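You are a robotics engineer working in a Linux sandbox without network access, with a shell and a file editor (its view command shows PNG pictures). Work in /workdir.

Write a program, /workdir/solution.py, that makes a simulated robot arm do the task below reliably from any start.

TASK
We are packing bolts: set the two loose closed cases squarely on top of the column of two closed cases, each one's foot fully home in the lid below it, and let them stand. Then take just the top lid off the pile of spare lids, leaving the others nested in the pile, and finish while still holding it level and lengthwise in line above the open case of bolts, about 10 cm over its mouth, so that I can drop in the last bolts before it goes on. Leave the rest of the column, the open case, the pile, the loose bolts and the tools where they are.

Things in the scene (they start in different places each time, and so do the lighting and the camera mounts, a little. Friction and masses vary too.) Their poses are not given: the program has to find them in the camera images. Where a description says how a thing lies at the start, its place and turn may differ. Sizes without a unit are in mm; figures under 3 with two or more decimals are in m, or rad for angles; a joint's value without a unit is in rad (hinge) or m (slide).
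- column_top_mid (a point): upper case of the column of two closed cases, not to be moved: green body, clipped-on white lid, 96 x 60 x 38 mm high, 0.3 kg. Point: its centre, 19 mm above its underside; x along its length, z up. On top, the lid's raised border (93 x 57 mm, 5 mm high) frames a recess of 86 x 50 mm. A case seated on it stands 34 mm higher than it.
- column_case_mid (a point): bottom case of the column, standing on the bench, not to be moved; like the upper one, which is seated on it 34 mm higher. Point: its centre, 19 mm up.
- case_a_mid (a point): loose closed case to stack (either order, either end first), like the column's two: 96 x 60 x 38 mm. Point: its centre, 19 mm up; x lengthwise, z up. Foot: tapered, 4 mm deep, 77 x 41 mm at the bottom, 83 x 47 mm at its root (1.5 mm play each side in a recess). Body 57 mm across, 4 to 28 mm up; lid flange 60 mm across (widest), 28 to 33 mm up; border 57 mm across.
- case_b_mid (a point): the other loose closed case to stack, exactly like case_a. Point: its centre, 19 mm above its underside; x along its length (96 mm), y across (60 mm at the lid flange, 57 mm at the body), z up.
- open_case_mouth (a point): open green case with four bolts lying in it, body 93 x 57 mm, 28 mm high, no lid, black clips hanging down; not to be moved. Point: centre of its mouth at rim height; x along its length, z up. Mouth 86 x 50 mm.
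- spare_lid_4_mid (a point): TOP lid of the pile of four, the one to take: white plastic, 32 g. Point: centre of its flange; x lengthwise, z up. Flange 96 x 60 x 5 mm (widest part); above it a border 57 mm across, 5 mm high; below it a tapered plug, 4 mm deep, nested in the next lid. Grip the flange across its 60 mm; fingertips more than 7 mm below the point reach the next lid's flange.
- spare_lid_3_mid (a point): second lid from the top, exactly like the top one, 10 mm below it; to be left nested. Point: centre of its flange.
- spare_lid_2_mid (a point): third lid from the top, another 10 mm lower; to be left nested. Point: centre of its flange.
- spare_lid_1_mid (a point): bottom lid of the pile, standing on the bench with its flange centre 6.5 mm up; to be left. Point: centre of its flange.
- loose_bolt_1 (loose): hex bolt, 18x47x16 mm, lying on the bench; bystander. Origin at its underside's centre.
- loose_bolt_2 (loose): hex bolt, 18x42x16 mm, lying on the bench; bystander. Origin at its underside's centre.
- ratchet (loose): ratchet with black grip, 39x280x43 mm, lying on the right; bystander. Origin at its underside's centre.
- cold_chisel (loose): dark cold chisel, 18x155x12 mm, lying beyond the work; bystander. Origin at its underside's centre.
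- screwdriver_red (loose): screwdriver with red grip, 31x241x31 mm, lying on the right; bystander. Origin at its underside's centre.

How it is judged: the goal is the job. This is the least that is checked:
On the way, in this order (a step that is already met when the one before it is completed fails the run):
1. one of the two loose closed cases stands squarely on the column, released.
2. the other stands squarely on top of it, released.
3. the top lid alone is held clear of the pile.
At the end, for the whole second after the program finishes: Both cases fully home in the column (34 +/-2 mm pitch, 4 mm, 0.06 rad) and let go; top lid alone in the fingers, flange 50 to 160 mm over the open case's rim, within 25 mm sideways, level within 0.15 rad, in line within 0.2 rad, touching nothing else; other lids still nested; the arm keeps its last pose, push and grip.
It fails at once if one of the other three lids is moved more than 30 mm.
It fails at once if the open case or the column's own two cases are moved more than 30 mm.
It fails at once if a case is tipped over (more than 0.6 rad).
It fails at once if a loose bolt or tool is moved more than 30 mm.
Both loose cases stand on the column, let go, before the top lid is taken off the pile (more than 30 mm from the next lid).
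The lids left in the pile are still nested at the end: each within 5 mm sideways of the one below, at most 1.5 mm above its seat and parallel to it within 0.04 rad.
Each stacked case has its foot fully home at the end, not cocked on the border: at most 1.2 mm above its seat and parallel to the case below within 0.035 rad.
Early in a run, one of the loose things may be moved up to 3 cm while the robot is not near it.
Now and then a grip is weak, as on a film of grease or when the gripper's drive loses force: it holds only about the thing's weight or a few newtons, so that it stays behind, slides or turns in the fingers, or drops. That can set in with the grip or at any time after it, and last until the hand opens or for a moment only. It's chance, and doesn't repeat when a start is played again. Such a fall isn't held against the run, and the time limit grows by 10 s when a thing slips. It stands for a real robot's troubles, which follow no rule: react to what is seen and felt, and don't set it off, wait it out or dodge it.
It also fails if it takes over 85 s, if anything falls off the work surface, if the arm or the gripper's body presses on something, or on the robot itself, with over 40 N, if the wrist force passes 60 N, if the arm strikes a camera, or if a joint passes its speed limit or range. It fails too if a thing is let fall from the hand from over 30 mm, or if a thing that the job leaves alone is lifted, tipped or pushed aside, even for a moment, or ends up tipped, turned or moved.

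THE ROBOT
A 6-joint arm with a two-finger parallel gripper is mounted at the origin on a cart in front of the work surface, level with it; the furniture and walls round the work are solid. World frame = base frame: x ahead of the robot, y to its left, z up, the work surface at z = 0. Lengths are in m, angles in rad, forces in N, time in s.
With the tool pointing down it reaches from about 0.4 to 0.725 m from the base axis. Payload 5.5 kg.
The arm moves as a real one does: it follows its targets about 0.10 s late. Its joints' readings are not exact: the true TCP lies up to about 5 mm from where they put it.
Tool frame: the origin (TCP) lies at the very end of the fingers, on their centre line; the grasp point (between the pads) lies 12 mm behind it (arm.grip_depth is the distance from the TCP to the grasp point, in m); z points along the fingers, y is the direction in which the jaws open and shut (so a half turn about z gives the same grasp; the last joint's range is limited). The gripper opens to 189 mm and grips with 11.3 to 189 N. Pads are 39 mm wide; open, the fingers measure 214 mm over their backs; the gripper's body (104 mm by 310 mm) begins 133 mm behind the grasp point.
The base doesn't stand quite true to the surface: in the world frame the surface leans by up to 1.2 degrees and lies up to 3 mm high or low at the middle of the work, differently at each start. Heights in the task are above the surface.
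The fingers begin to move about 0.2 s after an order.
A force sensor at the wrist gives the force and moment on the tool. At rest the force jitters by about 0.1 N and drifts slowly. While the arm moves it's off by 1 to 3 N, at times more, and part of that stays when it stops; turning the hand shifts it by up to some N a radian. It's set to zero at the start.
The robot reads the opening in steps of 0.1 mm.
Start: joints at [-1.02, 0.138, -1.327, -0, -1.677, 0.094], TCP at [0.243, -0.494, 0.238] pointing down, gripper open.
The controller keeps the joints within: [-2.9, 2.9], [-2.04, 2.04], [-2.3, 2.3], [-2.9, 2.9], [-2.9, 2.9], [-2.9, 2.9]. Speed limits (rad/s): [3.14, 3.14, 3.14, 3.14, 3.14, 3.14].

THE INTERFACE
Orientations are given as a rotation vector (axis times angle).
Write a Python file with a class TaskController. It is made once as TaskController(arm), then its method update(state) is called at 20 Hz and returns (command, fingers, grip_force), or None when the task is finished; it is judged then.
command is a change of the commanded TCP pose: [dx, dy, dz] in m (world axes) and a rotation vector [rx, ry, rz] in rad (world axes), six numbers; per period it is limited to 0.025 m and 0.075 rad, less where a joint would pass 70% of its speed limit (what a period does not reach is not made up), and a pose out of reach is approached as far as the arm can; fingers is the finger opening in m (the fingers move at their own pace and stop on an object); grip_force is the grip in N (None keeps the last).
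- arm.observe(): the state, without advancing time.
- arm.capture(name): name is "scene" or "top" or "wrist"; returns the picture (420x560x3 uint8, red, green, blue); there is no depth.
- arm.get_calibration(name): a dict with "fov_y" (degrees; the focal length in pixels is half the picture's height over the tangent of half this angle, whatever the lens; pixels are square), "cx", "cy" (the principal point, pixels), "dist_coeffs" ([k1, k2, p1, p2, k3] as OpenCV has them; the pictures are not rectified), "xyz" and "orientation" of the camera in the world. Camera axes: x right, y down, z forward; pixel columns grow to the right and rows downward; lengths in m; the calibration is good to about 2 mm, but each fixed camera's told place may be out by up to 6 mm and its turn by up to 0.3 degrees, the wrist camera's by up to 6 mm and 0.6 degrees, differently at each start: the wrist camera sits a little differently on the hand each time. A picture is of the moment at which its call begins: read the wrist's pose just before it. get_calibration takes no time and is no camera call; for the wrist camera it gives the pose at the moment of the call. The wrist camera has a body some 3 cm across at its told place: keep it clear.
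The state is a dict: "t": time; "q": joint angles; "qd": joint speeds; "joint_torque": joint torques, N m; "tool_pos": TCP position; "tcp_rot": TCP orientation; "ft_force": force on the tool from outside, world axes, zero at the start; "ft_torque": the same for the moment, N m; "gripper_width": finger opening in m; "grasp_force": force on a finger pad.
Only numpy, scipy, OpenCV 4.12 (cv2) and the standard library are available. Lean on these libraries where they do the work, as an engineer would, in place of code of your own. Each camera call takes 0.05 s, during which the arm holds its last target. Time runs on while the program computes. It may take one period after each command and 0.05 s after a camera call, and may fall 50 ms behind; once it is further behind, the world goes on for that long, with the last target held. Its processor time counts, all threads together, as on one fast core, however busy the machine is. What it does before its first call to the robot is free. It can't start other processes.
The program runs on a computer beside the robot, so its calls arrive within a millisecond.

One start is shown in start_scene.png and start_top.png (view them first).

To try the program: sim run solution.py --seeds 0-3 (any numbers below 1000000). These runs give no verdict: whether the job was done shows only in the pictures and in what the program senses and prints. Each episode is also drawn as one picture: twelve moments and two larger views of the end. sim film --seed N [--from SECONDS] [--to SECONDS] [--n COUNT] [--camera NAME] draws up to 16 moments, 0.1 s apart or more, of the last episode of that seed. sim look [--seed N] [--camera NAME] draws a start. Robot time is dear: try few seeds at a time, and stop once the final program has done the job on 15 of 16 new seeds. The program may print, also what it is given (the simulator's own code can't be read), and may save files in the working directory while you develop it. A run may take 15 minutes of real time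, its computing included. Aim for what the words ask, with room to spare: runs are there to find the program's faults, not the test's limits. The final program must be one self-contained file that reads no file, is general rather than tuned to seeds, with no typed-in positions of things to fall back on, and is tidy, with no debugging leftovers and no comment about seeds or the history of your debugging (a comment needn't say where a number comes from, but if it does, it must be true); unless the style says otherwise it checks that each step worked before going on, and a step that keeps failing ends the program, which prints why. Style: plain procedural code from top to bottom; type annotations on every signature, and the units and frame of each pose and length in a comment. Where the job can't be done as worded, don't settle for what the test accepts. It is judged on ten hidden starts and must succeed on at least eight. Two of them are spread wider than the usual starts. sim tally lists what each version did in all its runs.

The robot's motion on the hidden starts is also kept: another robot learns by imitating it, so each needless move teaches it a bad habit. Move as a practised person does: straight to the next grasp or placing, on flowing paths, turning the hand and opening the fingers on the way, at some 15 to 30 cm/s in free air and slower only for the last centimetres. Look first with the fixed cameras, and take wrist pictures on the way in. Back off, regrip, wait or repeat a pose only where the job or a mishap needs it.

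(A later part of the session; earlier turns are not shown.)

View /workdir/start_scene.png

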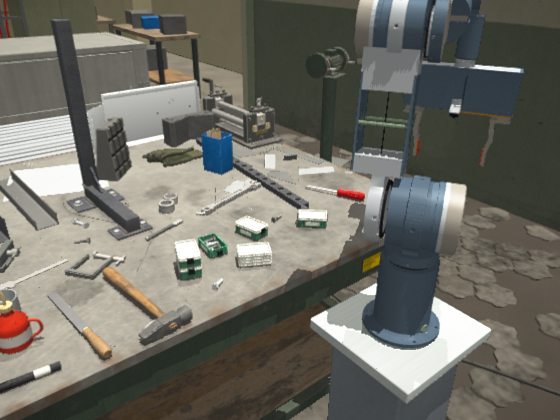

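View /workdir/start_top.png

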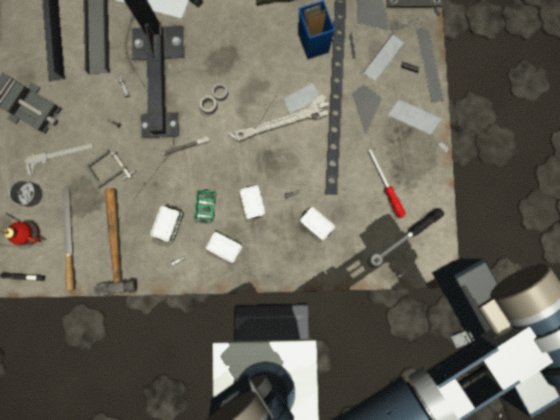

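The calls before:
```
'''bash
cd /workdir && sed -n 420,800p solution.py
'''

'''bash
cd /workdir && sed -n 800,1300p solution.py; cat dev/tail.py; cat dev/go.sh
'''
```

```text
                            np.abs(v * np.cos(angle) - u * np.sin(angle)) - 0.029)
        inside, outside = (beyond > -0.014) & (beyond < -0.001), (beyond > 0.002) & (beyond < 0.012)
        scores.append(cv2.filter2D(chart, -1, inside / inside.sum() - outside / outside.sum()))
    best = np.max(scores, axis=0)
    best[(np.hypot(x, y) < 0.33) | (np.hypot(x, y) > 0.80) | (x < 0.27) | ~clear] = -np.inf
    poses = []
    while len(poses) < count and best.max() > 0.06:
        at = np.unravel_index(best.argmax(), best.shape)
        angle = angles[np.argmax([score[at] for score in scores])]
        poses.append(make_pose((x[at], y[at], height), (0, 0, angle)))
        best[np.hypot(x - x[at], y - y[at]) < 0.06] = -np.inf
    return poses


def along_sight(view: View, pose: np.ndarray, height: float) -> np.ndarray:
    """A world pose slid along the view's line of sight to `height` (m), and set level."""
    eye, ray = view.pose[:3, 3], pose[:3, 3] - view.pose[:3, 3]
    return make_pose(eye + ray * (height - eye[2]) / ray[2], (0, 0, heading(pose)))


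def stand_at(view: View, pose: np.ndarray, kind: str) -> Thing:
    """A thing of this kind on the bench, on the view's line of sight to a world pose."""
    return Thing(kind, along_sight(view, pose, LEVEL[kind]), loose_cov(True), LEVEL[kind])


def green_mismatch(scene: View, greenness: np.ndarray, things: list[Thing]) -> float:
    """How badly the green that these things would show matches the oblique picture."""
    drawn = np.zeros_like(greenness)
    for thing in sorted(things, key=lambda one: -apart(one.pose, scene.pose)):
        layers = {"open": [(-0.024, 0.0, 0.7)], "pile": [(-0.034, LID_TOP, 0.0)],
                  "case": [(-0.0265, -0.0025, 0.8), (-0.0025, LID_TOP, 0.0)]}
        layers["column"] = [(a - PITCH, b - PITCH, c) for a, b, c in layers["case"]] + layers["case"]
        for low, high, green in layers[thing.kind]:
            corners = box((-0.046, 0.046), (-0.028, 0.028), (low, high))
            paint_hull(drawn, scene, transform(thing.pose, corners), green)
    drawn = cv2.GaussianBlur(drawn, (0, 0), 1.5)
    return float(cv2.matchTemplate(greenness, drawn[7:-7, 7:-7], cv2.TM_SQDIFF).min())


def survey(arm: Any) -> list[Thing]:
    """The column, the pile, the open case and the two loose cases, from the fixed cameras."""
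    top, scene = take_view(arm, "top"), take_view(arm, "scene")
    cov = spread((0.01, 0.01, 0.004), (0.001, 0.001, 0.2))
    found = [fit_thing(top, Thing("lid", pose, cov, 0.05), (4, 3, 2, 2))[0]
             for pose in find_rectangles(top, "bright", 0.05, 9)]
    lids = [lid.pose for lid in sorted(found, key=lambda lid: -lid.support)[:4] if lid.support > 75]
    greens = find_rectangles(top, "green", 0.02, 1)
    if len(lids) < 4 or not greens:
        raise Mishap("the top camera doesn't show four white lids and the open case")
    open_case = stand_at(top, fit_thing(top, stand_at(top, greens[0], "open"))[0].pose, "open")

    # The oblique camera tells the lids apart by the green beneath each: none, one band or two.
    corners = np.vstack([hull_of(stand_at(top, pose, "column")) for pose in lids + greens])
    pixels = project(scene, corners)[0]
    low = np.maximum(pixels.min(axis=0) - 12, 0).astype(int)
    high = (pixels.max(axis=0) + 12).astype(int)
    crop = scene.image[low[1]:high[1], low[0]:high[0]]
    scene.matrix[:2, 2] -= low
    excess = (crop[..., 1] - np.maximum(crop[..., 0], crop[..., 2])) / (crop[..., 1] + 15)
    greenness = cv2.GaussianBlur(np.clip((excess - 0.04) / 0.12, 0, 1), (0, 0), 1.5)
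    layouts = [[open_case] + [stand_at(top, pose, kind) for pose, kind in zip(lids, kinds)]
               for kinds in sorted(set(itertools.permutations(("column", "pile", "case", "case"))))]
    return min(layouts, key=lambda things: green_mismatch(scene, greenness, things))


def bench_reading(thing: Thing) -> tuple[np.ndarray, ...]:
    """What a thing says of the bench, as (height in m, slope along world x, along world y).

    Returns that reading, its covariance, and its derivatives by the bench plane (see
    bench_plane) and by a twist of the thing.
    """
    by_plane = np.array([[1, thing.pose[0, 3] - 0.55, thing.pose[1, 3]], [0, 1, 0], [0, 0, 1]])
    by_twist = np.eye(6)[[2, 4, 3]] * [[1], [-1], [1]]
    reading = np.r_[thing.pose[2, 3] - thing.level, -thing.pose[:2, 2]]
    cov = by_twist @ thing.cov @ by_twist.T + np.diag([0.0007, 0.004, 0.004]) ** 2
    return reading, cov, by_plane, by_twist


def bench_plane(robot: Robot) -> np.ndarray:
    """The bench in the world, from the things seen: its height (m) 0.55 m ahead, and its slopes."""
    info, pull = np.diag(1 / np.array([0.004, 0.012, 0.012]) ** 2), np.zeros(3)
    for thing in robot.things + robot.vacated:
        if thing.flat and thing.support and thing.kind != "open":
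            reading, cov, by_plane, _ = bench_reading(thing)
            info += by_plane.T @ np.linalg.solve(cov, by_plane)
            pull += by_plane.T @ np.linalg.solve(cov, reading)
    return np.linalg.solve(info, pull)


def best_pose(robot: Robot, thing: Thing) -> np.ndarray:
    """The thing's world pose, improved by knowing that it stands on the bench."""
    if not thing.flat:
        return thing.pose
    reading, cov, by_plane, by_twist = bench_reading(thing)
    surprise = by_plane @ bench_plane(robot) - reading
    return nudge(thing.pose, thing.cov @ by_twist.T @ np.linalg.solve(cov, surprise))


# ---------------------------------------------------------------- the wrist camera
def tcp_pose(state: dict) -> np.ndarray:
    """The measured TCP pose, world."""
    return make_pose(state["tool_pos"], state["tcp_rot"])


def calibrate_wrist(robot: Robot) -> None:
    """Find the wrist camera's pose in the tool frame from where it sees the finger pads."""
    state = robot.arm.observe()
    view = take_view(robot.arm, "wrist")
    view.pose = np.linalg.inv(tcp_pose(state)) @ view.pose
    lever = np.eye(6)   # the mount's error turns about the camera, not about the TCP
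    lever[:3, 3:] = np.cross(view.pose[:3, 3], np.eye(3)).T
    cov = lever @ spread((0.0035,) * 3, (0.006,) * 3) @ lever.T
    tool, _, _, share = fit_outline(
        view, lambda at: pad_outline(view, at, state["gripper_width"]), np.eye(4), cov,
        (14, 10, 6, 3, 2, 2))
    if share < 0.6:
        raise Mishap("the wrist camera doesn't show the finger pads")
    robot.wrist = replace(view, pose=np.linalg.inv(tool) @ view.pose)


def world_view(robot: Robot, state: dict) -> View:
    """The wrist camera in the world at these readings, with the hand and its load masked."""
    view, half = robot.wrist, state["gripper_width"] / 2
    clear = np.ones_like(view.clear)
    clear[BODY_ROW:] = 0
    for sign in (-1, 1):
        # m, tool frame: thickness and z limits of a fingertip, its shank and its carriage
        for thickness, z in ((0.015, (-0.05, 0.001)), (0.025, (-0.125, -0.05)), (0.12, (-0.15, -0.117))):
            y = (sign * (half - 0.001), sign * (half + thickness))
            paint_hull(clear, view, box((-0.021, 0.021), y, z), 0)
    if robot.load is not None:
        paint_hull(clear, view, hull_of(robot.load, 0.002), 0)
    return replace(view, pose=tcp_pose(state) @ view.pose, clear=clear)


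def share_in_view(view: View, thing: Thing) -> float:
    """The share of the thing's outline that a world view shows."""
    points = rim_points("lid", view.pose[:3, 3] - thing.pose[:3, 3], 0.0)[0][::3]
    return float(sample(view.clear, project(view, transform(thing.pose, points))[0][None]).mean())


def sight(view: View, thing: Thing, tcp: np.ndarray) -> None:
    """Update a standing thing from a world wrist view taken with the TCP at `tcp` (m, world)."""
    rough = replace(thing, cov=4 * loose_cov(thing.flat))
    seen, share = fit_thing(view, rough) if thing.support else (rough, 0.0)
    start = search_outline(view, thing, *((0.012, 0.0) if share > 0.65 else (0.042, 0.28)))
    fresh, share_fresh = fit_thing(view, replace(rough, pose=start), (4, 3, 2, 2))
    enough = 20 if thing.kind == "open" else 30
    if fresh.support > max(1.1 * seen.support + 3, enough) and share_fresh > 0.7 and doubt(fresh) < 0.008:
        seen = fresh
        if not thing.support or apart(start, thing.pose) > 0.004:
            thing.pose, thing.cov, thing.support = start, loose_cov(thing.flat), 0
    elif seen.support < enough or share < 0.7:
        return
    # The errors of the joint readings and the camera's mount grow with the distance to the thing.
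    error = 0.0002 + 0.005 * np.linalg.norm(tcp - thing.pose[:3, 3])   # m
    noise = seen.cov + spread((error,) * 3, (0.005, 0.005, 0.003))
    surprise = twist_between(thing.pose, seen.pose)
    if surprise @ np.linalg.solve(thing.cov + noise, surprise) > 25:   # the vaguer one gives way
        vaguer = max(thing.cov, noise, key=lambda cov: np.trace(cov[:3, :3]))
        vaguer += np.outer(surprise, surprise)
    gain = thing.cov @ np.linalg.inv(thing.cov + noise)
    thing.pose = nudge(thing.pose, gain @ surprise)
    thing.cov, thing.support = thing.cov - gain @ thing.cov, max(thing.support, seen.support)


def grip_cov(slide: float, pitch: float, roll: float) -> np.ndarray:
    """Tool-frame covariance of a load that may slide (m), pitch and roll (rad) between the pads."""
    return spread((slide, 0.0001 + 0.05 * slide, slide), (roll, pitch, 0.001 + 0.05 * roll))


def watch_load(robot: Robot) -> None:
    """Check the load in the latest wrist picture, and refit its pose if it has moved."""
    load = robot.load
    steady, share = fit_thing(robot.wrist, replace(load, cov=grip_cov(0.0005, 0.005, 0.005)), (2, 2))
    load.support = steady.support if share > 0.68 else 0
    starts = [(0, 0, 0)]   # along the load (m), towards the fingertips (m), pitch (rad)
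    if not load.support:
        starts += [(0, 0.01, 0), (0, 0.018, 0), (0.006, 0, 0), (-0.006, 0, 0),
                   (0, 0.003, 0.35), (0, 0.003, -0.35)]
    fits = [fit_thing(robot.wrist, replace(load, pose=nudge(load.pose, (along, 0, down, 0, pitch, 0)),
                                           cov=grip_cov(0.006, 0.1, 0.08)), (10, 6, 3, 2, 2))
            for along, down, pitch in starts]
    moved, share = max(fits, key=lambda fit: fit[0].support)
    if share > 0.72 and moved.support > (1.03 if robot.insecure else 1.2) * steady.support + 3:
        robot.load, robot.insecure = moved, True


def look(robot: Robot, things: list[Thing]) -> View:
    """Take a wrist picture, update the load and the given things, and return the world view."""
    state = robot.arm.observe()
    robot.wrist.image = robot.arm.capture("wrist").astype(np.float32)
    if robot.load is not None and not any(   # a held lid doesn't stand out against the pile
            robot.load.kind == "lid" and thing.kind == "pile" and apart(tcp_pose(state), thing.pose) < 0.08
            for thing in robot.things):
        watch_load(robot)
    view = world_view(robot, state)
    for thing in things:
        if share_in_view(view, thing) > 0.3:
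            if not thing.support:
                thing.pose = best_pose(robot, thing)
            sight(view, thing, state["tool_pos"])
    return view


# ---------------------------------------------------------------- motion
def command(robot: Robot, pose: np.ndarray) -> Steps:
    """Spend one control period moving the commanded TCP towards a world pose."""
    twist = twist_between(robot.target, pose)
    twist[:3] /= max(1, np.linalg.norm(twist[:3]) / 0.0245)
    twist[3:] /= max(1, np.linalg.norm(twist[3:]) / 0.07)
    wrist_turn = twist[5] - bearing(nudge(robot.target, twist)) + bearing(robot.target)
    twist /= max(1, abs(wrist_turn) / 0.095)   # keeps the last joint under the controller's limit
    robot.target = nudge(robot.target, twist)
    yield twist, robot.fingers, robot.force
    if robot.load is not None:
        robot.insecure |= robot.state["grasp_force"] < 0.85 * robot.force
        if robot.state["gripper_width"] < 0.053:
            kind, robot.load = robot.load.kind, None
            raise Mishap(f"the {kind} slipped out of the fingers")


def wait_until(robot: Robot, done: Callable[[], bool], limit: float) -> Steps:
    """Hold the commanded pose until `done()`, for `limit` (s) at most; returns `done()`."""
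    end = robot.state["t"] + limit
    while not done() and robot.state["t"] < end:
        yield from command(robot, robot.target)
    return done()


def lag(robot: Robot) -> float:
    """Distance from the measured to the commanded TCP, m."""
    return float(np.linalg.norm(robot.state["tool_pos"] - robot.target[:3, 3]))


def settle(robot: Robot, tolerance: float) -> Steps:
    """Wait until the TCP is within `tolerance` (m) of its commanded place."""
    if not (yield from wait_until(robot, lambda: lag(robot) < tolerance, 1.0)):
        robot.target = tcp_pose(robot.state)
        raise Mishap("the arm doesn't reach its pose")


def backed_off(pose: np.ndarray, distance: float, height: float) -> np.ndarray:
    """A world TCP pose at `height` (m), `distance` (m) back so that the camera is over `pose`."""
    direction = heading(pose)
    place = pose[:2, 3] - distance * np.array([np.cos(direction), np.sin(direction)])
    place *= np.clip(np.hypot(*place), *REACH) / np.hypot(*place)
    return make_pose((*place, height), (0, 0, direction)) @ make_pose((0, 0, 0), (np.pi, 0, 0))


def ramp(distance: float, speed: float, accel: float, ticks: int = 0) -> np.ndarray:
    """Progress from 0 to 1, tick by tick, of a smooth move that takes `ticks` at least.

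    The distance is in m or rad; the top speed and mean acceleration in that per s and s^2.
    """
    distance = max(abs(distance), 1e-4)
    speed = min(speed, np.sqrt(distance * accel))
    duration = distance / speed + speed / accel
    phase = np.linspace(0, 1, max(int(duration / TICK) + 2, ticks, 3))
    blend = np.minimum(np.minimum(phase, 1 - phase) * duration * accel / speed, 1)
    progress = np.cumsum(np.sin(np.pi / 2 * blend) ** 2)
    return progress / progress[-1]


def delayed(progress: np.ndarray, start: int, ticks: int) -> np.ndarray:
    """A ramp that begins at tick `start`, on a time line of `ticks` ticks."""
    return progress[np.clip(np.arange(ticks) - start, 0, len(progress) - 1)]


def plan_route(start: np.ndarray, goal: np.ndarray, camera_first: bool) -> np.ndarray:
    """Evenly spaced world places (x, y in m) from one world TCP pose to another.

    With `camera_first` the route curves so that the goal passes under the wrist camera.
    """
    first, last, forward = start[:2, 3], goal[:2, 3], goal[:2, 0]
    run_in = max(0.0, 0.16 - 0.5 * (last - first) @ forward) if camera_first else 0.0   # m
    part = np.linspace(0, 1, 60)[:, None]
    route = last + (1 - part) ** 2 * (first - last) - 2 * part * (1 - part) * run_in * forward
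    radius = np.hypot(*route.T)
    kept = np.clip(radius, min(REACH[0], *radius[[0, -1]]), max(REACH[1], *radius[[0, -1]]))
    bow = np.convolve(kept - radius, np.hanning(15) / 7, "same") * np.minimum(20 * part * (1 - part), 1)[:, 0]
    route *= (1 + bow / radius)[:, None]
    along = np.r_[0, np.cumsum(np.linalg.norm(np.diff(route, axis=0), axis=1) + 1e-9)]
    return np.transpose([np.interp(part[:, 0] * along[-1], along, values) for values in route.T])


def route_length(route: np.ndarray) -> float:
    """Length of a route of world places, m."""
    return float(np.linalg.norm(np.diff(route, axis=0), axis=1).sum())


def plan_path(robot: Robot, goal: np.ndarray, turn: float, camera_first: bool) -> list[np.ndarray]:
    """World TCP poses, one a tick, from the commanded pose to `goal`, turning by `turn` (rad).

    The rise, the traverse and the descent overlap as far as the things below allow.
    """
    start = robot.target
    route = plan_route(start, goal, camera_first)
    length = route_length(route)
    across = ramp(length, 0.28, 0.55, int(1.1 * len(ramp(turn, 1.0, 2.5))))
    spin = delayed(ramp(turn, 1.0, 2.5, int(0.75 * len(across))), 0, len(across))
    track = np.transpose([np.interp(across, np.linspace(0, 1, len(route)), values) for values in route.T])

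    floor = np.full(len(track), CLUTTER_TOP)   # m, world: lowest TCP height along the track
    for thing in robot.things:
        near = np.linalg.norm(track - thing.pose[:2, 3], axis=1) < 0.13
        floor[near] = np.maximum(floor[near], thing.pose[2, 3] + LID_TOP + CLEARANCE)
    if robot.load is not None:
        floor += hull_of(robot.load)[:, 2].max()
    swept = length * across + 0.055 * abs(turn) * spin   # m, at the corners of the hand
    floor[(swept < 0.005) | (swept > swept[-1] - 0.003)] = -np.inf

    cruise = max(floor.max() + 0.004, goal[2, 3])
    rise, drop = cruise - start[2, 3], cruise - goal[2, 3]
    first = ramp(rise, 0.22, 0.6, len(across) if rise < 0 else 0)
    last = ramp(drop, 0.20, 0.45)
    begin = 0
    while np.any(start[2, 3] + rise * delayed(first, -begin, len(track)) < floor - 1e-6):
        begin += 1
    level = start[2, 3] + rise * delayed(first, -begin, len(track))
    sink = max(len(track) - len(last), len(first) - begin if rise > 0 else -begin)
    while np.any(level - drop * delayed(last, sink, len(track)) < floor - 1e-6):
        sink += 1

    ticks = max(len(first), begin + len(track), begin + sink + len(last))
    height = start[2, 3] + rise * delayed(first, 0, ticks) - drop * delayed(last, begin + sink, ticks)
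    tilt = twist_between(start, nudge(goal, (0, 0, 0, 0, 0, -turn)))[3:]
    places = np.c_[delayed(track, begin, ticks), height] - start[:3, 3]
    # When a descent turns into a rise the wrist joint breaks free before the shoulder and the
    # elbow do. Holding it back for the first centimetres keeps the lift straight.
    risen = np.maximum.accumulate(places[:, 2]) * (rise > 0.05)
    holds = np.interp(risen, (0, 0.013, 0.025, 0.05), (0, SWING, SWING, 0))
    cos, sin = np.cos(bearing(start)), np.sin(bearing(start))
    outward = np.array([cos, sin, 0, sin / WRIST_LENGTH, -cos / WRIST_LENGTH, 0])
    return [nudge(nudge(start, np.r_[0, 0, 0, part * tilt] + hold * outward),
                  np.r_[place, 0, 0, part * turn])
            for place, part, hold in zip(places, delayed(spin, begin, ticks), holds)]


def hand_heading(robot: Robot) -> float:
    """The commanded heading of the hand (rad, world), counted on from the last joint's zero."""
    nominal = robot.state["q"][0] - robot.state["q"][5]
    return nominal + wrap(heading(robot.target) - nominal)


def over_its_place(robot: Robot) -> bool:
    """Whether the load is still straight over the place it was taken from."""
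    return apart(tcp_pose(robot.state) @ robot.load.pose, robot.vacated[-1].pose) < 0.008


def picture_due(robot: Robot, watched: list[Thing], age: float) -> bool:
    """Whether to take a wrist picture, `age` (s) after the last one."""
    if robot.load is not None and age > (0.17 if robot.insecure else 0.52):
        return True
    near = [thing for thing in watched if apart(robot.target, thing.pose) < 0.22
            and (thing is watched[0] or not thing.support)]
    if not near or age < (0.27 if robot.load is None else 0.17):
        return False
    view = world_view(robot, robot.state)
    return any(share_in_view(view, thing) > 0.35 for thing in near)


def glide(robot: Robot, goal: Callable[[], np.ndarray], direction: float, watched: list[Thing],
          entry: float = 0.0, camera_first: bool = False) -> Steps:
    """Move to the world TCP pose `goal()`, heading about `direction` (rad, as hand_heading).

    Wrist pictures on the way keep the load and the watched things, and so the goal, up to date.
    The last `entry` (m) of the descent is made only once the first of them has been located.
    """
    planned = goal()
    turn = direction + wrap(heading(planned) - direction) - hand_heading(robot)
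    path = plan_path(robot, planned, turn, camera_first)
    gate = max([i for i, pose in enumerate(path) if pose[2, 3] >= planned[2, 3] + entry], default=0)
    wanted, easing, applied = np.zeros(6), np.zeros(6), np.zeros(6)   # twists from plan to goal
    index, stalled, pictured = 0, 0, robot.state["t"] - 0.15
    calm, shoot = robot.state["ft_force"], False
    while index < len(path) - 1 or np.abs((wanted - applied) * [1, 1, 1, 0.05, 0.05, 0.05]).max() > 0.0005:
        stride = 2
        if shoot:
            look(robot, watched)
            wanted, pictured, stride = twist_between(planned, goal()), robot.state["t"], 3
```

```text
            wanted, pictured, stride = twist_between(planned, goal()), robot.state["t"], 3
        if robot.load is not None and robot.insecure and over_its_place(robot):
            raise Mishap(f"the grip on the {robot.load.kind} is weak")
        shoot = index <= gate and picture_due(robot, watched, robot.state["t"] - pictured)
        index = min(index + stride + shoot, len(path) - 1)   # a picture holds the arm for two ticks
        if entry > 0 and index > gate and (
                watched[0].support < 60 or np.linalg.norm((wanted - applied)[:2]) > 0.004):
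            index, stalled = gate, stalled + 1
            if stalled > 20:
                raise Mishap(f"the wrist camera doesn't find the {watched[0].kind}")
        easing += 0.45 * (wanted - easing)
        applied += 0.45 * (easing - applied)
        yield from command(robot, nudge(path[index], applied))
        jolt = robot.state["ft_force"] - calm   # N, world
        if max(np.hypot(*jolt[:2]), jolt[2]) > 16:
            yield from command(robot, raised(tcp_pose(robot.state), 0.008))
            raise Mishap("the hand met something on its way")
        calm = calm + 0.15 * jolt
    yield from command(robot, nudge(path[-1], wanted))


def feel_down(robot: Robot, seat: np.ndarray, overrun: float) -> Steps:
    """Lower the load until it is borne, to `overrun` (m) below the world TCP pose `seat` at most.

    Returns the height over `seat` (m) at which it stopped.
    """
    forces = []
    while robot.target[2, 3] > seat[2, 3] - overrun:
        forces.append(robot.state["ft_force"][2])
        gap = robot.state["tool_pos"][2] - seat[2, 3]
        if len(forces) > 2 and forces[-1] - np.median(forces[-8:-1]) > 3.0:
            yield from command(robot, raised(seat, gap - 0.0002))
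            return gap
        ahead = robot.target[2, 3] - seat[2, 3]
        astray = np.linalg.norm(robot.state["tool_pos"][:2] - seat[:2, 3]) > 0.001
        speed = 0.003 if astray and ahead < 0.006 else np.clip(5 * ahead, 0.009, 0.03)   # m/s
        yield from command(robot, raised(seat, ahead - 2 * TICK * speed))
    return -overrun


def plan_headings(robot: Robot, stops: list[Thing]) -> tuple[float, list[float]]:
    """The cost and the hand's headings (rad, as hand_heading) of the best way through the stops."""
    options = []
    for thing in stops:
        centred = bearing(thing.pose) + robot.state["q"][0] - bearing(tcp_pose(robot.state))
        nearest = centred + wrap(heading(thing.pose) - centred, np.pi)
        options.append([nearest + k * np.pi for k in (-1, 0, 1)
                        if abs(nearest + k * np.pi - centred) < WRIST_RANGE])
    places = np.array([robot.target[:2, 3]] + [thing.pose[:2, 3] for thing in stops])
    lengths = np.linalg.norm(np.diff(places, axis=0), axis=1)
    unseen = [i for i, thing in enumerate(stops) if thing.kind == "column" and doubt(thing) > KNOWN]
    plans = []
    for headings in itertools.product(*options):
        turns = np.abs(np.diff((hand_heading(robot), *headings)))
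        cost = np.maximum(lengths / 0.28, turns).sum() + 0.5 * turns.sum()   # about s
        for i in unseen[:1]:   # the load hides the column unless the camera arrives first
            forward = np.array([np.cos(headings[i]), np.sin(headings[i])])
            lead = (places[i + 1] - places[i]) @ forward / max(lengths[i], 0.01)
            lookout = np.hypot(*(places[i + 1] - 0.07 * forward))   # m from the base axis
            cost += 0.5 * turns[i] + 1.5 * (1 - lead) ** 2 + 60 * abs(lookout - np.clip(lookout, *REACH))
        plans.append((cost, list(headings)))
    return min(plans)


# ---------------------------------------------------------------- the steps of the job
def held_at(depth: float) -> np.ndarray:
    """Tool-frame pose of a load whose flange centre lies `depth` (m) behind the fingertips."""
    return make_pose((0, 0, -depth), (np.pi, 0, 0))


def hand_for(robot: Robot, pose: np.ndarray, direction: float) -> np.ndarray:
    """World TCP pose, heading about `direction` (rad), that brings the load to a world pose."""
    return end_for_end(pose, direction) @ np.linalg.inv(robot.load.pose)


def let_go(robot: Robot) -> Steps:
    """Open the fingers and wait until they are open and the load has settled."""
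    robot.load, robot.fingers = None, OPENING
    if not (yield from wait_until(robot, lambda: robot.state["gripper_width"] > OPENING - 0.0015, 1.5)):
        raise JobFailed("the fingers don't open")


def room_for_fingers(robot: Robot, thing: Thing) -> tuple[float, float]:
    """Where along a fallen thing to grip it (m, its frame), and the opening (m) that fits there."""
    for shift, opening in itertools.product((0, 0.01, -0.01, 0.02, -0.02, 0.03, -0.03), (OPENING, 0.068)):
        backs = (0.03, opening / 2 + 0.0145)
        tips = transform(thing.pose, box(tuple(shift + np.linspace(-0.021, 0.021, 7)),
                                         (*backs, *np.negative(backs)), (-CASE_DEPTH,)))
        others = [transform(np.linalg.inv(other.pose), tips) for other in robot.things
                  if other is not thing and other.pose[2, 3] > thing.pose[2, 3] - 0.008]
        if not any(np.all(np.abs(points[:, :2]) < (0.049, 0.030), axis=1).any() for points in others):
            return shift, opening
    raise JobFailed(f"the {thing.kind} lies too close to another thing for the fingers")


def pick(robot: Robot, stops: list[Thing]) -> Steps:
    """Go to the first of the stops, a case or a lid, and grip it by its flange."""
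    thing, direction = stops[0], plan_headings(robot, stops)[1][0]
    kind = "case" if thing.kind == "case" else "lid"
    depth, robot.force = (CASE_DEPTH, CASE_FORCE) if kind == "case" else (LID_DEPTH, LID_FORCE)
    shift, robot.fingers = (0.0, OPENING) if thing.flat else room_for_fingers(robot, thing)

    def grip_pose() -> np.ndarray:
        spot = best_pose(robot, thing) @ make_pose((shift, 0, 0))
        return end_for_end(spot, direction) @ np.linalg.inv(held_at(depth))

    def in_hand() -> np.ndarray:   # the flange's centre, m, tool frame
        return (np.linalg.inv(tcp_pose(robot.state)) @ best_pose(robot, thing))[:3, 3]

    yield from glide(robot, grip_pose, direction, stops[:2], depth + LID_TOP + 0.010)
    look(robot, [thing])
    yield from command(robot, grip_pose())
    yield from settle(robot, 0.007 if kind == "case" else 0.0025)
    if -in_hand()[2] > depth + (0.006 if kind == "case" else 0.002):
        raise Mishap(f"the fingers reach too far down the {kind}")
    robot.fingers = SQUEEZE
    gripped = yield from wait_until(robot, lambda: robot.state["grasp_force"] > 0.9 * robot.force, 0.7)
    if not gripped or not 0.055 < robot.state["gripper_width"] < 0.063:
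        raise Mishap(f"the fingers didn't close firmly on the {kind}'s flange")
    pose = make_pose(in_hand() * (1, 0, 1)) @ held_at(0.0)
    robot.load = Thing(kind, pose, grip_cov(0.001, 0.01, 0.005), LEVEL[kind], support=thing.support)
    robot.insecure = False
    robot.things.remove(thing)
    robot.vacated.append(thing)


def find_again(robot: Robot, old: Thing, kind: str) -> Optional[Thing]:
    """Search a wrist picture for a case or lid: where it stood, on the bench, on other things."""
    view = look(robot, [])
    start = search_outline(view, replace(old, pose=best_pose(robot, old)), 0.02, 0.14)
    found, share = fit_thing(view, replace(old, pose=start, cov=spread((0.005, 0.005, 0.001), (0.004, 0.004, 0.05))))
    if found.support >= 60 and share > 0.72 and abs(found.pose[2, 3] - start[2, 3]) < 0.0025:
        return replace(found, cov=found.cov + spread((0.001,) * 3, (0.005,) * 3))

    bench = bench_plane(robot) @ (1, robot.target[0, 3] - 0.55, robot.target[1, 3])   # m, world
    for base in [None] + robot.things:
        level = LEVEL[kind] + (0.0 if base is None else base.level + 0.0035)
        if base is not None and share_in_view(view, base) < 0.3:
            continue
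        for pose in find_rectangles(view, "bright", bench + level, 5):
            if base is not None and apart(pose, base.pose) > 0.06:
                continue
            nested = kind == "lid" and base is not None and base.kind == "pile" and apart(pose, base.pose) < 0.02
            guess = Thing("pile" if nested else kind, pose, loose_cov(False), level, flat=False)
            guess.pose = search_outline(view, guess, 0.01, 0.14)
            found, share = fit_thing(view, guess, (8, 5, 3, 2, 2))
            other = any(thing.kind != "open" and found.pose[2, 3] < thing.pose[2, 3] + 0.7 * LEVEL[kind]
                        and apart(along_sight(view, found.pose, thing.pose[2, 3]), thing.pose) < 0.045
                        for thing in robot.things)
            if (found.support >= 70 and share > 0.75 and doubt(found) < 0.003 and not other
                    and -0.008 < found.pose[2, 3] - pose[2, 3] < 0.02):
                return replace(found, cov=4 * found.cov)
    return None


def put_back(robot: Robot, thing: Thing) -> Steps:
    """Lower a load that has just been lifted onto the place it came from."""
    try:
        yield from command(robot, raised(tcp_pose(robot.state), 0.004))
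        yield from wait_until(robot, lambda: lag(robot) < 0.003, 0.3)
        look(robot, [])
        back = hand_for(robot, best_pose(robot, thing), heading(robot.target))
        if robot.load.support and robot.state["tool_pos"][2] > back[2, 3] + 0.003:
            yield from feel_down(robot, back, 0.001)
    except Mishap as mishap:
        print(f"{robot.state['t']:.1f} s: {mishap}")


def recover(robot: Robot, thing: Thing, mishap: Mishap) -> Steps:
    """After a mishap with a case or lid: put it back if just lifted, and find it if not held.

    Returns the thing as it now stands, or unchanged if it is still in the hand.
    """
    print(f"{robot.state['t']:.1f} s: {mishap}")
    where = tcp_pose(robot.state)
    if robot.load is not None:
        if not (robot.insecure and over_its_place(robot)):
            return thing
        yield from put_back(robot, thing)
    yield from let_go(robot)
    kind = "case" if thing.kind == "case" else "lid"
    robot.things = [other for other in robot.things if other is not thing]
    for height in (None, 0.17, 0.24):   # m, world: from here, then with the camera over the spot
        if height is not None:
            yield from glide(robot, lambda: backed_off(where, 0.06, height), hand_heading(robot), [])
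        yield from wait_until(robot, lambda: lag(robot) < 0.003, 0.4)
        found = find_again(robot, thing, kind)
        if found is not None:
            robot.things.append(found)
            return found
    raise JobFailed(f"the {kind} can't be found standing upright anywhere near")


def seat_on(robot: Robot, column: Thing) -> np.ndarray:
    """World pose of a case seated on the column."""
    return best_pose(robot, column) @ make_pose((0, 0, PITCH))


def seat_load(robot: Robot, stops: list[Thing]) -> Steps:
    """Carry the held case to the column, the first of the stops, and lower it into its seat."""
    column, direction = stops[0], plan_headings(robot, stops)[1][0]

    def above() -> np.ndarray:
        return raised(hand_for(robot, seat_on(robot, column), direction), SEAT_GAP)

    for _ in range(TRIES):
        yield from glide(robot, above, direction, [column], camera_first=doubt(column) > KNOWN)
        if column.support >= 40 and doubt(column) < 0.0011:
            yield from settle(robot, 0.010)
            gap = yield from feel_down(robot, raised(above(), -SEAT_GAP), 0.006)
            if robot.insecure or gap > 0.002:   # a slide in the fingers changes the reckoning
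                robot.insecure = True
                look(robot, [])
                gap = robot.state["tool_pos"][2] - above()[2, 3] + SEAT_GAP
            if -0.004 < gap < 0.0028:
                return
            print(f"{robot.state['t']:.1f} s: the case stopped {1000 * gap:.1f} mm over its seat")
            column.support = 0
        back = backed_off(above(), 0.10, above()[2, 3] + 0.025)
        yield from glide(robot, lambda: back, direction, [column])
    raise JobFailed("the case doesn't go home in the column")


def confirm_stacked(robot: Robot, column: Thing) -> bool:
    """Look for a case sitting home on the column; if there is one, it becomes the column's top."""
    seat = seat_on(robot, column)
    top = Thing("column", seat, spread((0.004,) * 3, (0.05,) * 3), column.level + PITCH)
    top, share = fit_thing(look(robot, []), top, (6, 4, 2, 2))
    error = twist_between(seat, top.pose)
    if (top.support < 40 or share < 0.6 or np.linalg.norm(error[:2]) > 0.004
            or not -0.0045 < error[2] < 0.0028
            or np.linalg.norm(error[3:5]) > 0.035 or abs(error[5]) > 0.07):
        return False
    column.pose, column.level = top.pose, top.level
    column.cov = top.cov + spread((0.0003,) * 3, (0.005, 0.005, 0.003))
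    return True


def stack_case(robot: Robot, case: Thing, stops: list[Thing]) -> Steps:
    """Set a loose case home on the column, which is the first of the stops still to come."""
    column = stops[0]
    for _ in range(TRIES):
        try:
            if robot.load is None:
                yield from pick(robot, [case] + stops)
            yield from seat_load(robot, stops)
            yield from let_go(robot)
            if confirm_stacked(robot, column):
                return
            raise Mishap("the case isn't seen to sit home")
        except Mishap as mishap:
            case = yield from recover(robot, case, mishap)
        if robot.load is None and apart(case.pose, column.pose) < 0.005 and confirm_stacked(robot, column):
            robot.things.remove(case)
            return
    raise JobFailed(f"a case isn't on the column after {TRIES} tries")


def hold_lid(robot: Robot, open_case: Thing) -> Steps:
    """Bring the held lid level over the open case and see that it stays put in the fingers."""
    direction = plan_headings(robot, [open_case])[1][0]

    def over() -> np.ndarray:
        return hand_for(robot, raised(best_pose(robot, open_case), HOLD_HEIGHT), direction)

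    for _ in range(TRIES):
        yield from glide(robot, over, direction, [open_case])
        yield from settle(robot, 0.004)
        if robot.insecure:   # long enough for a creeping lid to show
            yield from wait_until(robot, lambda: False, 0.5)
        before = robot.load.pose
        look(robot, [open_case])
        yield from command(robot, robot.target)
        slid, error = twist_between(before, robot.load.pose), twist_between(robot.target, over())
        if ((robot.load.support or not robot.insecure) and np.linalg.norm(slid[:3]) < 0.0015
                and np.linalg.norm(error[:3]) < 0.01 and np.linalg.norm(error[3:]) < 0.06):
            return
    raise JobFailed("the lid isn't seen to lie still and level in the fingers")


def present_lid(robot: Robot, pile: Thing, open_case: Thing) -> Steps:
    """Take the top lid off the pile and hold it over the open case."""
    lid = pile
    for _ in range(TRIES):
        try:
            if robot.load is None:
                yield from pick(robot, [lid, open_case])
                if not any(thing.kind == "pile" for thing in robot.things):
                    robot.things.append(replace(lid, pose=raised(best_pose(robot, lid), -LID_PITCH),
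                                                level=lid.level - LID_PITCH, flat=False))
            yield from hold_lid(robot, open_case)
            return
        except Mishap as mishap:
            lid = yield from recover(robot, lid, mishap)
    raise JobFailed(f"the lid isn't held over the open case after {TRIES} tries")


def run_job(robot: Robot) -> Steps:
    """The whole job: look, stack the two cases, present the lid."""
    for attempt in range(1, TRIES + 1):
        try:
            robot.things = survey(robot.arm)
            calibrate_wrist(robot)
            break
        except Mishap as mishap:
            if attempt == TRIES:
                raise JobFailed(str(mishap)) from mishap
    column, pile, open_case = (next(thing for thing in robot.things if thing.kind == kind)
                               for kind in ("column", "pile", "open"))
    cases = [thing for thing in robot.things if thing.kind == "case"]
    stops = min(([one, column, other, column, pile, open_case] for one, other in (cases, cases[::-1])),
                key=lambda order: plan_headings(robot, order)[0])
    yield from stack_case(robot, stops[0], stops[1:])
    yield from stack_case(robot, stops[2], stops[3:])
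    yield from present_lid(robot, pile, open_case)
    print(f"{robot.state['t']:.1f} s: both cases are stacked and the lid is held over the open case")


class TaskController:
    """Runs the job one control period at a time."""

    def __init__(self, arm: Any) -> None:
        state = arm.observe()
        self.robot = Robot(arm, state, tcp_pose(state))
        self.steps = run_job(self.robot)

    def update(self, state: dict) -> Optional[tuple]:
        self.robot.state = state
        try:
            return next(self.steps, None)
        except (JobFailed, Mishap) as reason:
            print(f"{state['t']:.1f} s: stopped: {reason}")
            return None

# ================= development logging =================
import pickle as _pk, time as _tm
np.set_printoptions(precision=1,suppress=True,linewidth=200)
_L={'ticks':[],'pics':[],'ev':[]}; _R=[None]
def _show(p): return np.r_[p[:3,3]*1e3, np.degrees([p[0,2],p[1,2],heading(p)])]
def _ev(*a,loud=False):
    s='%.2f '%_R[0].state['t']+' '.join(str(x) for x in a); _L['ev'].append(s)
    if loud: print(s)
class _Arm:
    def __init__(s,a): s.a=a; s.observe=a.observe; s.get_calibration=a.get_calibration
    def capture(s,n):
        st=s.a.observe(); c=s.a.get_calibration(n); im=s.a.capture(n); _L['pics'].append((n,st,c,im)); return im
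_sight=sight
def sight(view,thing,tcp):
    c0=thing.cov; _sight(view,thing,tcp); _ev('pic',len(_L['pics'])-1,'sight',thing.kind,thing.cov is not c0,_show(thing.pose),'doubt %.2f'%(doubt(thing)*1e3),'best',_show(best_pose(_R[0],thing)),'rel',(view.pose[:3,:3].T@(thing.pose[:3,3]-view.pose[:3,3])*1e3).round())
_ft=fit_thing
def fit_thing(view,thing,reaches=(4,3,2)):
    r=_ft(view,thing,reaches); _ev('      fit',thing.kind,reaches,r[0].support,'%.2f'%r[1],_show(r[0].pose)); return r
_fd=feel_down
def feel_down(robot,seat,o):
    g=yield from _fd(robot,seat,o); _ev('GAP %.2f'%(g*1e3),'F',robot.state['ft_force']-_L['ticks'][-8][0]['ft_force'],'lat',(robot.state['tool_pos']-seat[:3,3])[:2]*1e3,'load',_show(robot.load.pose),loud=True); return g
_cs=confirm_stacked
def confirm_stacked(robot,column,*a):
    s=seat_on(robot,column); r=_cs(robot,column,*a); _ev('CONFIRM',r,twist_between(s,column.pose)*[1e3,1e3,1e3,57,57,57],loud=True); return r
_pick=pick
def pick(robot,stops):
    thing=stops[0]; r=yield from _pick(robot,stops); _ev('GRIP',thing.kind,_show(thing.pose),'best z %.1f'%(best_pose(robot,thing)[2,3]*1e3),'w %.1f'%(robot.state['gripper_width']*1e3),loud=True); return r
_wl=watch_load
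def watch_load(robot):
    b=robot.insecure; p=robot.load.pose; _wl(robot)
    if not robot.load.support: _ev('load unseen',loud=True)
    if robot.insecure and (not b or np.abs(twist_between(p,robot.load.pose)*[1,1,1,.05,.05,.05]).max()>.001): _ev('INSECURE',_show(robot.load.pose),'g %.0f'%robot.state['grasp_force'],loud=True)
_rc=recover
def recover(robot,thing,m):
    _L['mount']=robot.wrist.pose; _pk.dump(_L,open('/workdir/dev/mishap_%d.pkl'%int(robot.arm.get_calibration('top')['xyz'][0]*1e5),'wb'))
    r=yield from _rc(robot,thing,m); _ev('RECOVERED',r.kind,_show(r.pose),r.support,'held' if robot.load else '',loud=True); return r
_gm=green_mismatch; _G=[]
def green_mismatch(*a):
    r=_gm(*a); _G.append(r); return r
_TC=TaskController
class TaskController(_TC):
    def __init__(s,arm):
        super().__init__(_Arm(arm)); _R[0]=s.robot
    def update(s,st):
        t=_tm.process_time(); r=super().update(st); ro=s.robot
        _L['ticks'].append((st,ro.target.copy(),ro.fingers,_tm.process_time()-t))
        if r is None:
            _ev('END load',None if ro.load is None else _show(ro.load.pose),'classes',np.sort(_G)[:2],'open seen',[x.support for x in ro.things if x.kind=='open'],loud=True)
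            _L['mount']=ro.wrist.pose if ro.wrist else None
            name='/workdir/dev/log_%d.pkl'%int(_tm.time()*1000%1e9); _pk.dump(_L,open(name,'wb')); print(name)
        return r
cd /workdir; cat solution.py dev/tail.py $2 > dev/run.py; sim run dev/run.py --seeds $1
```

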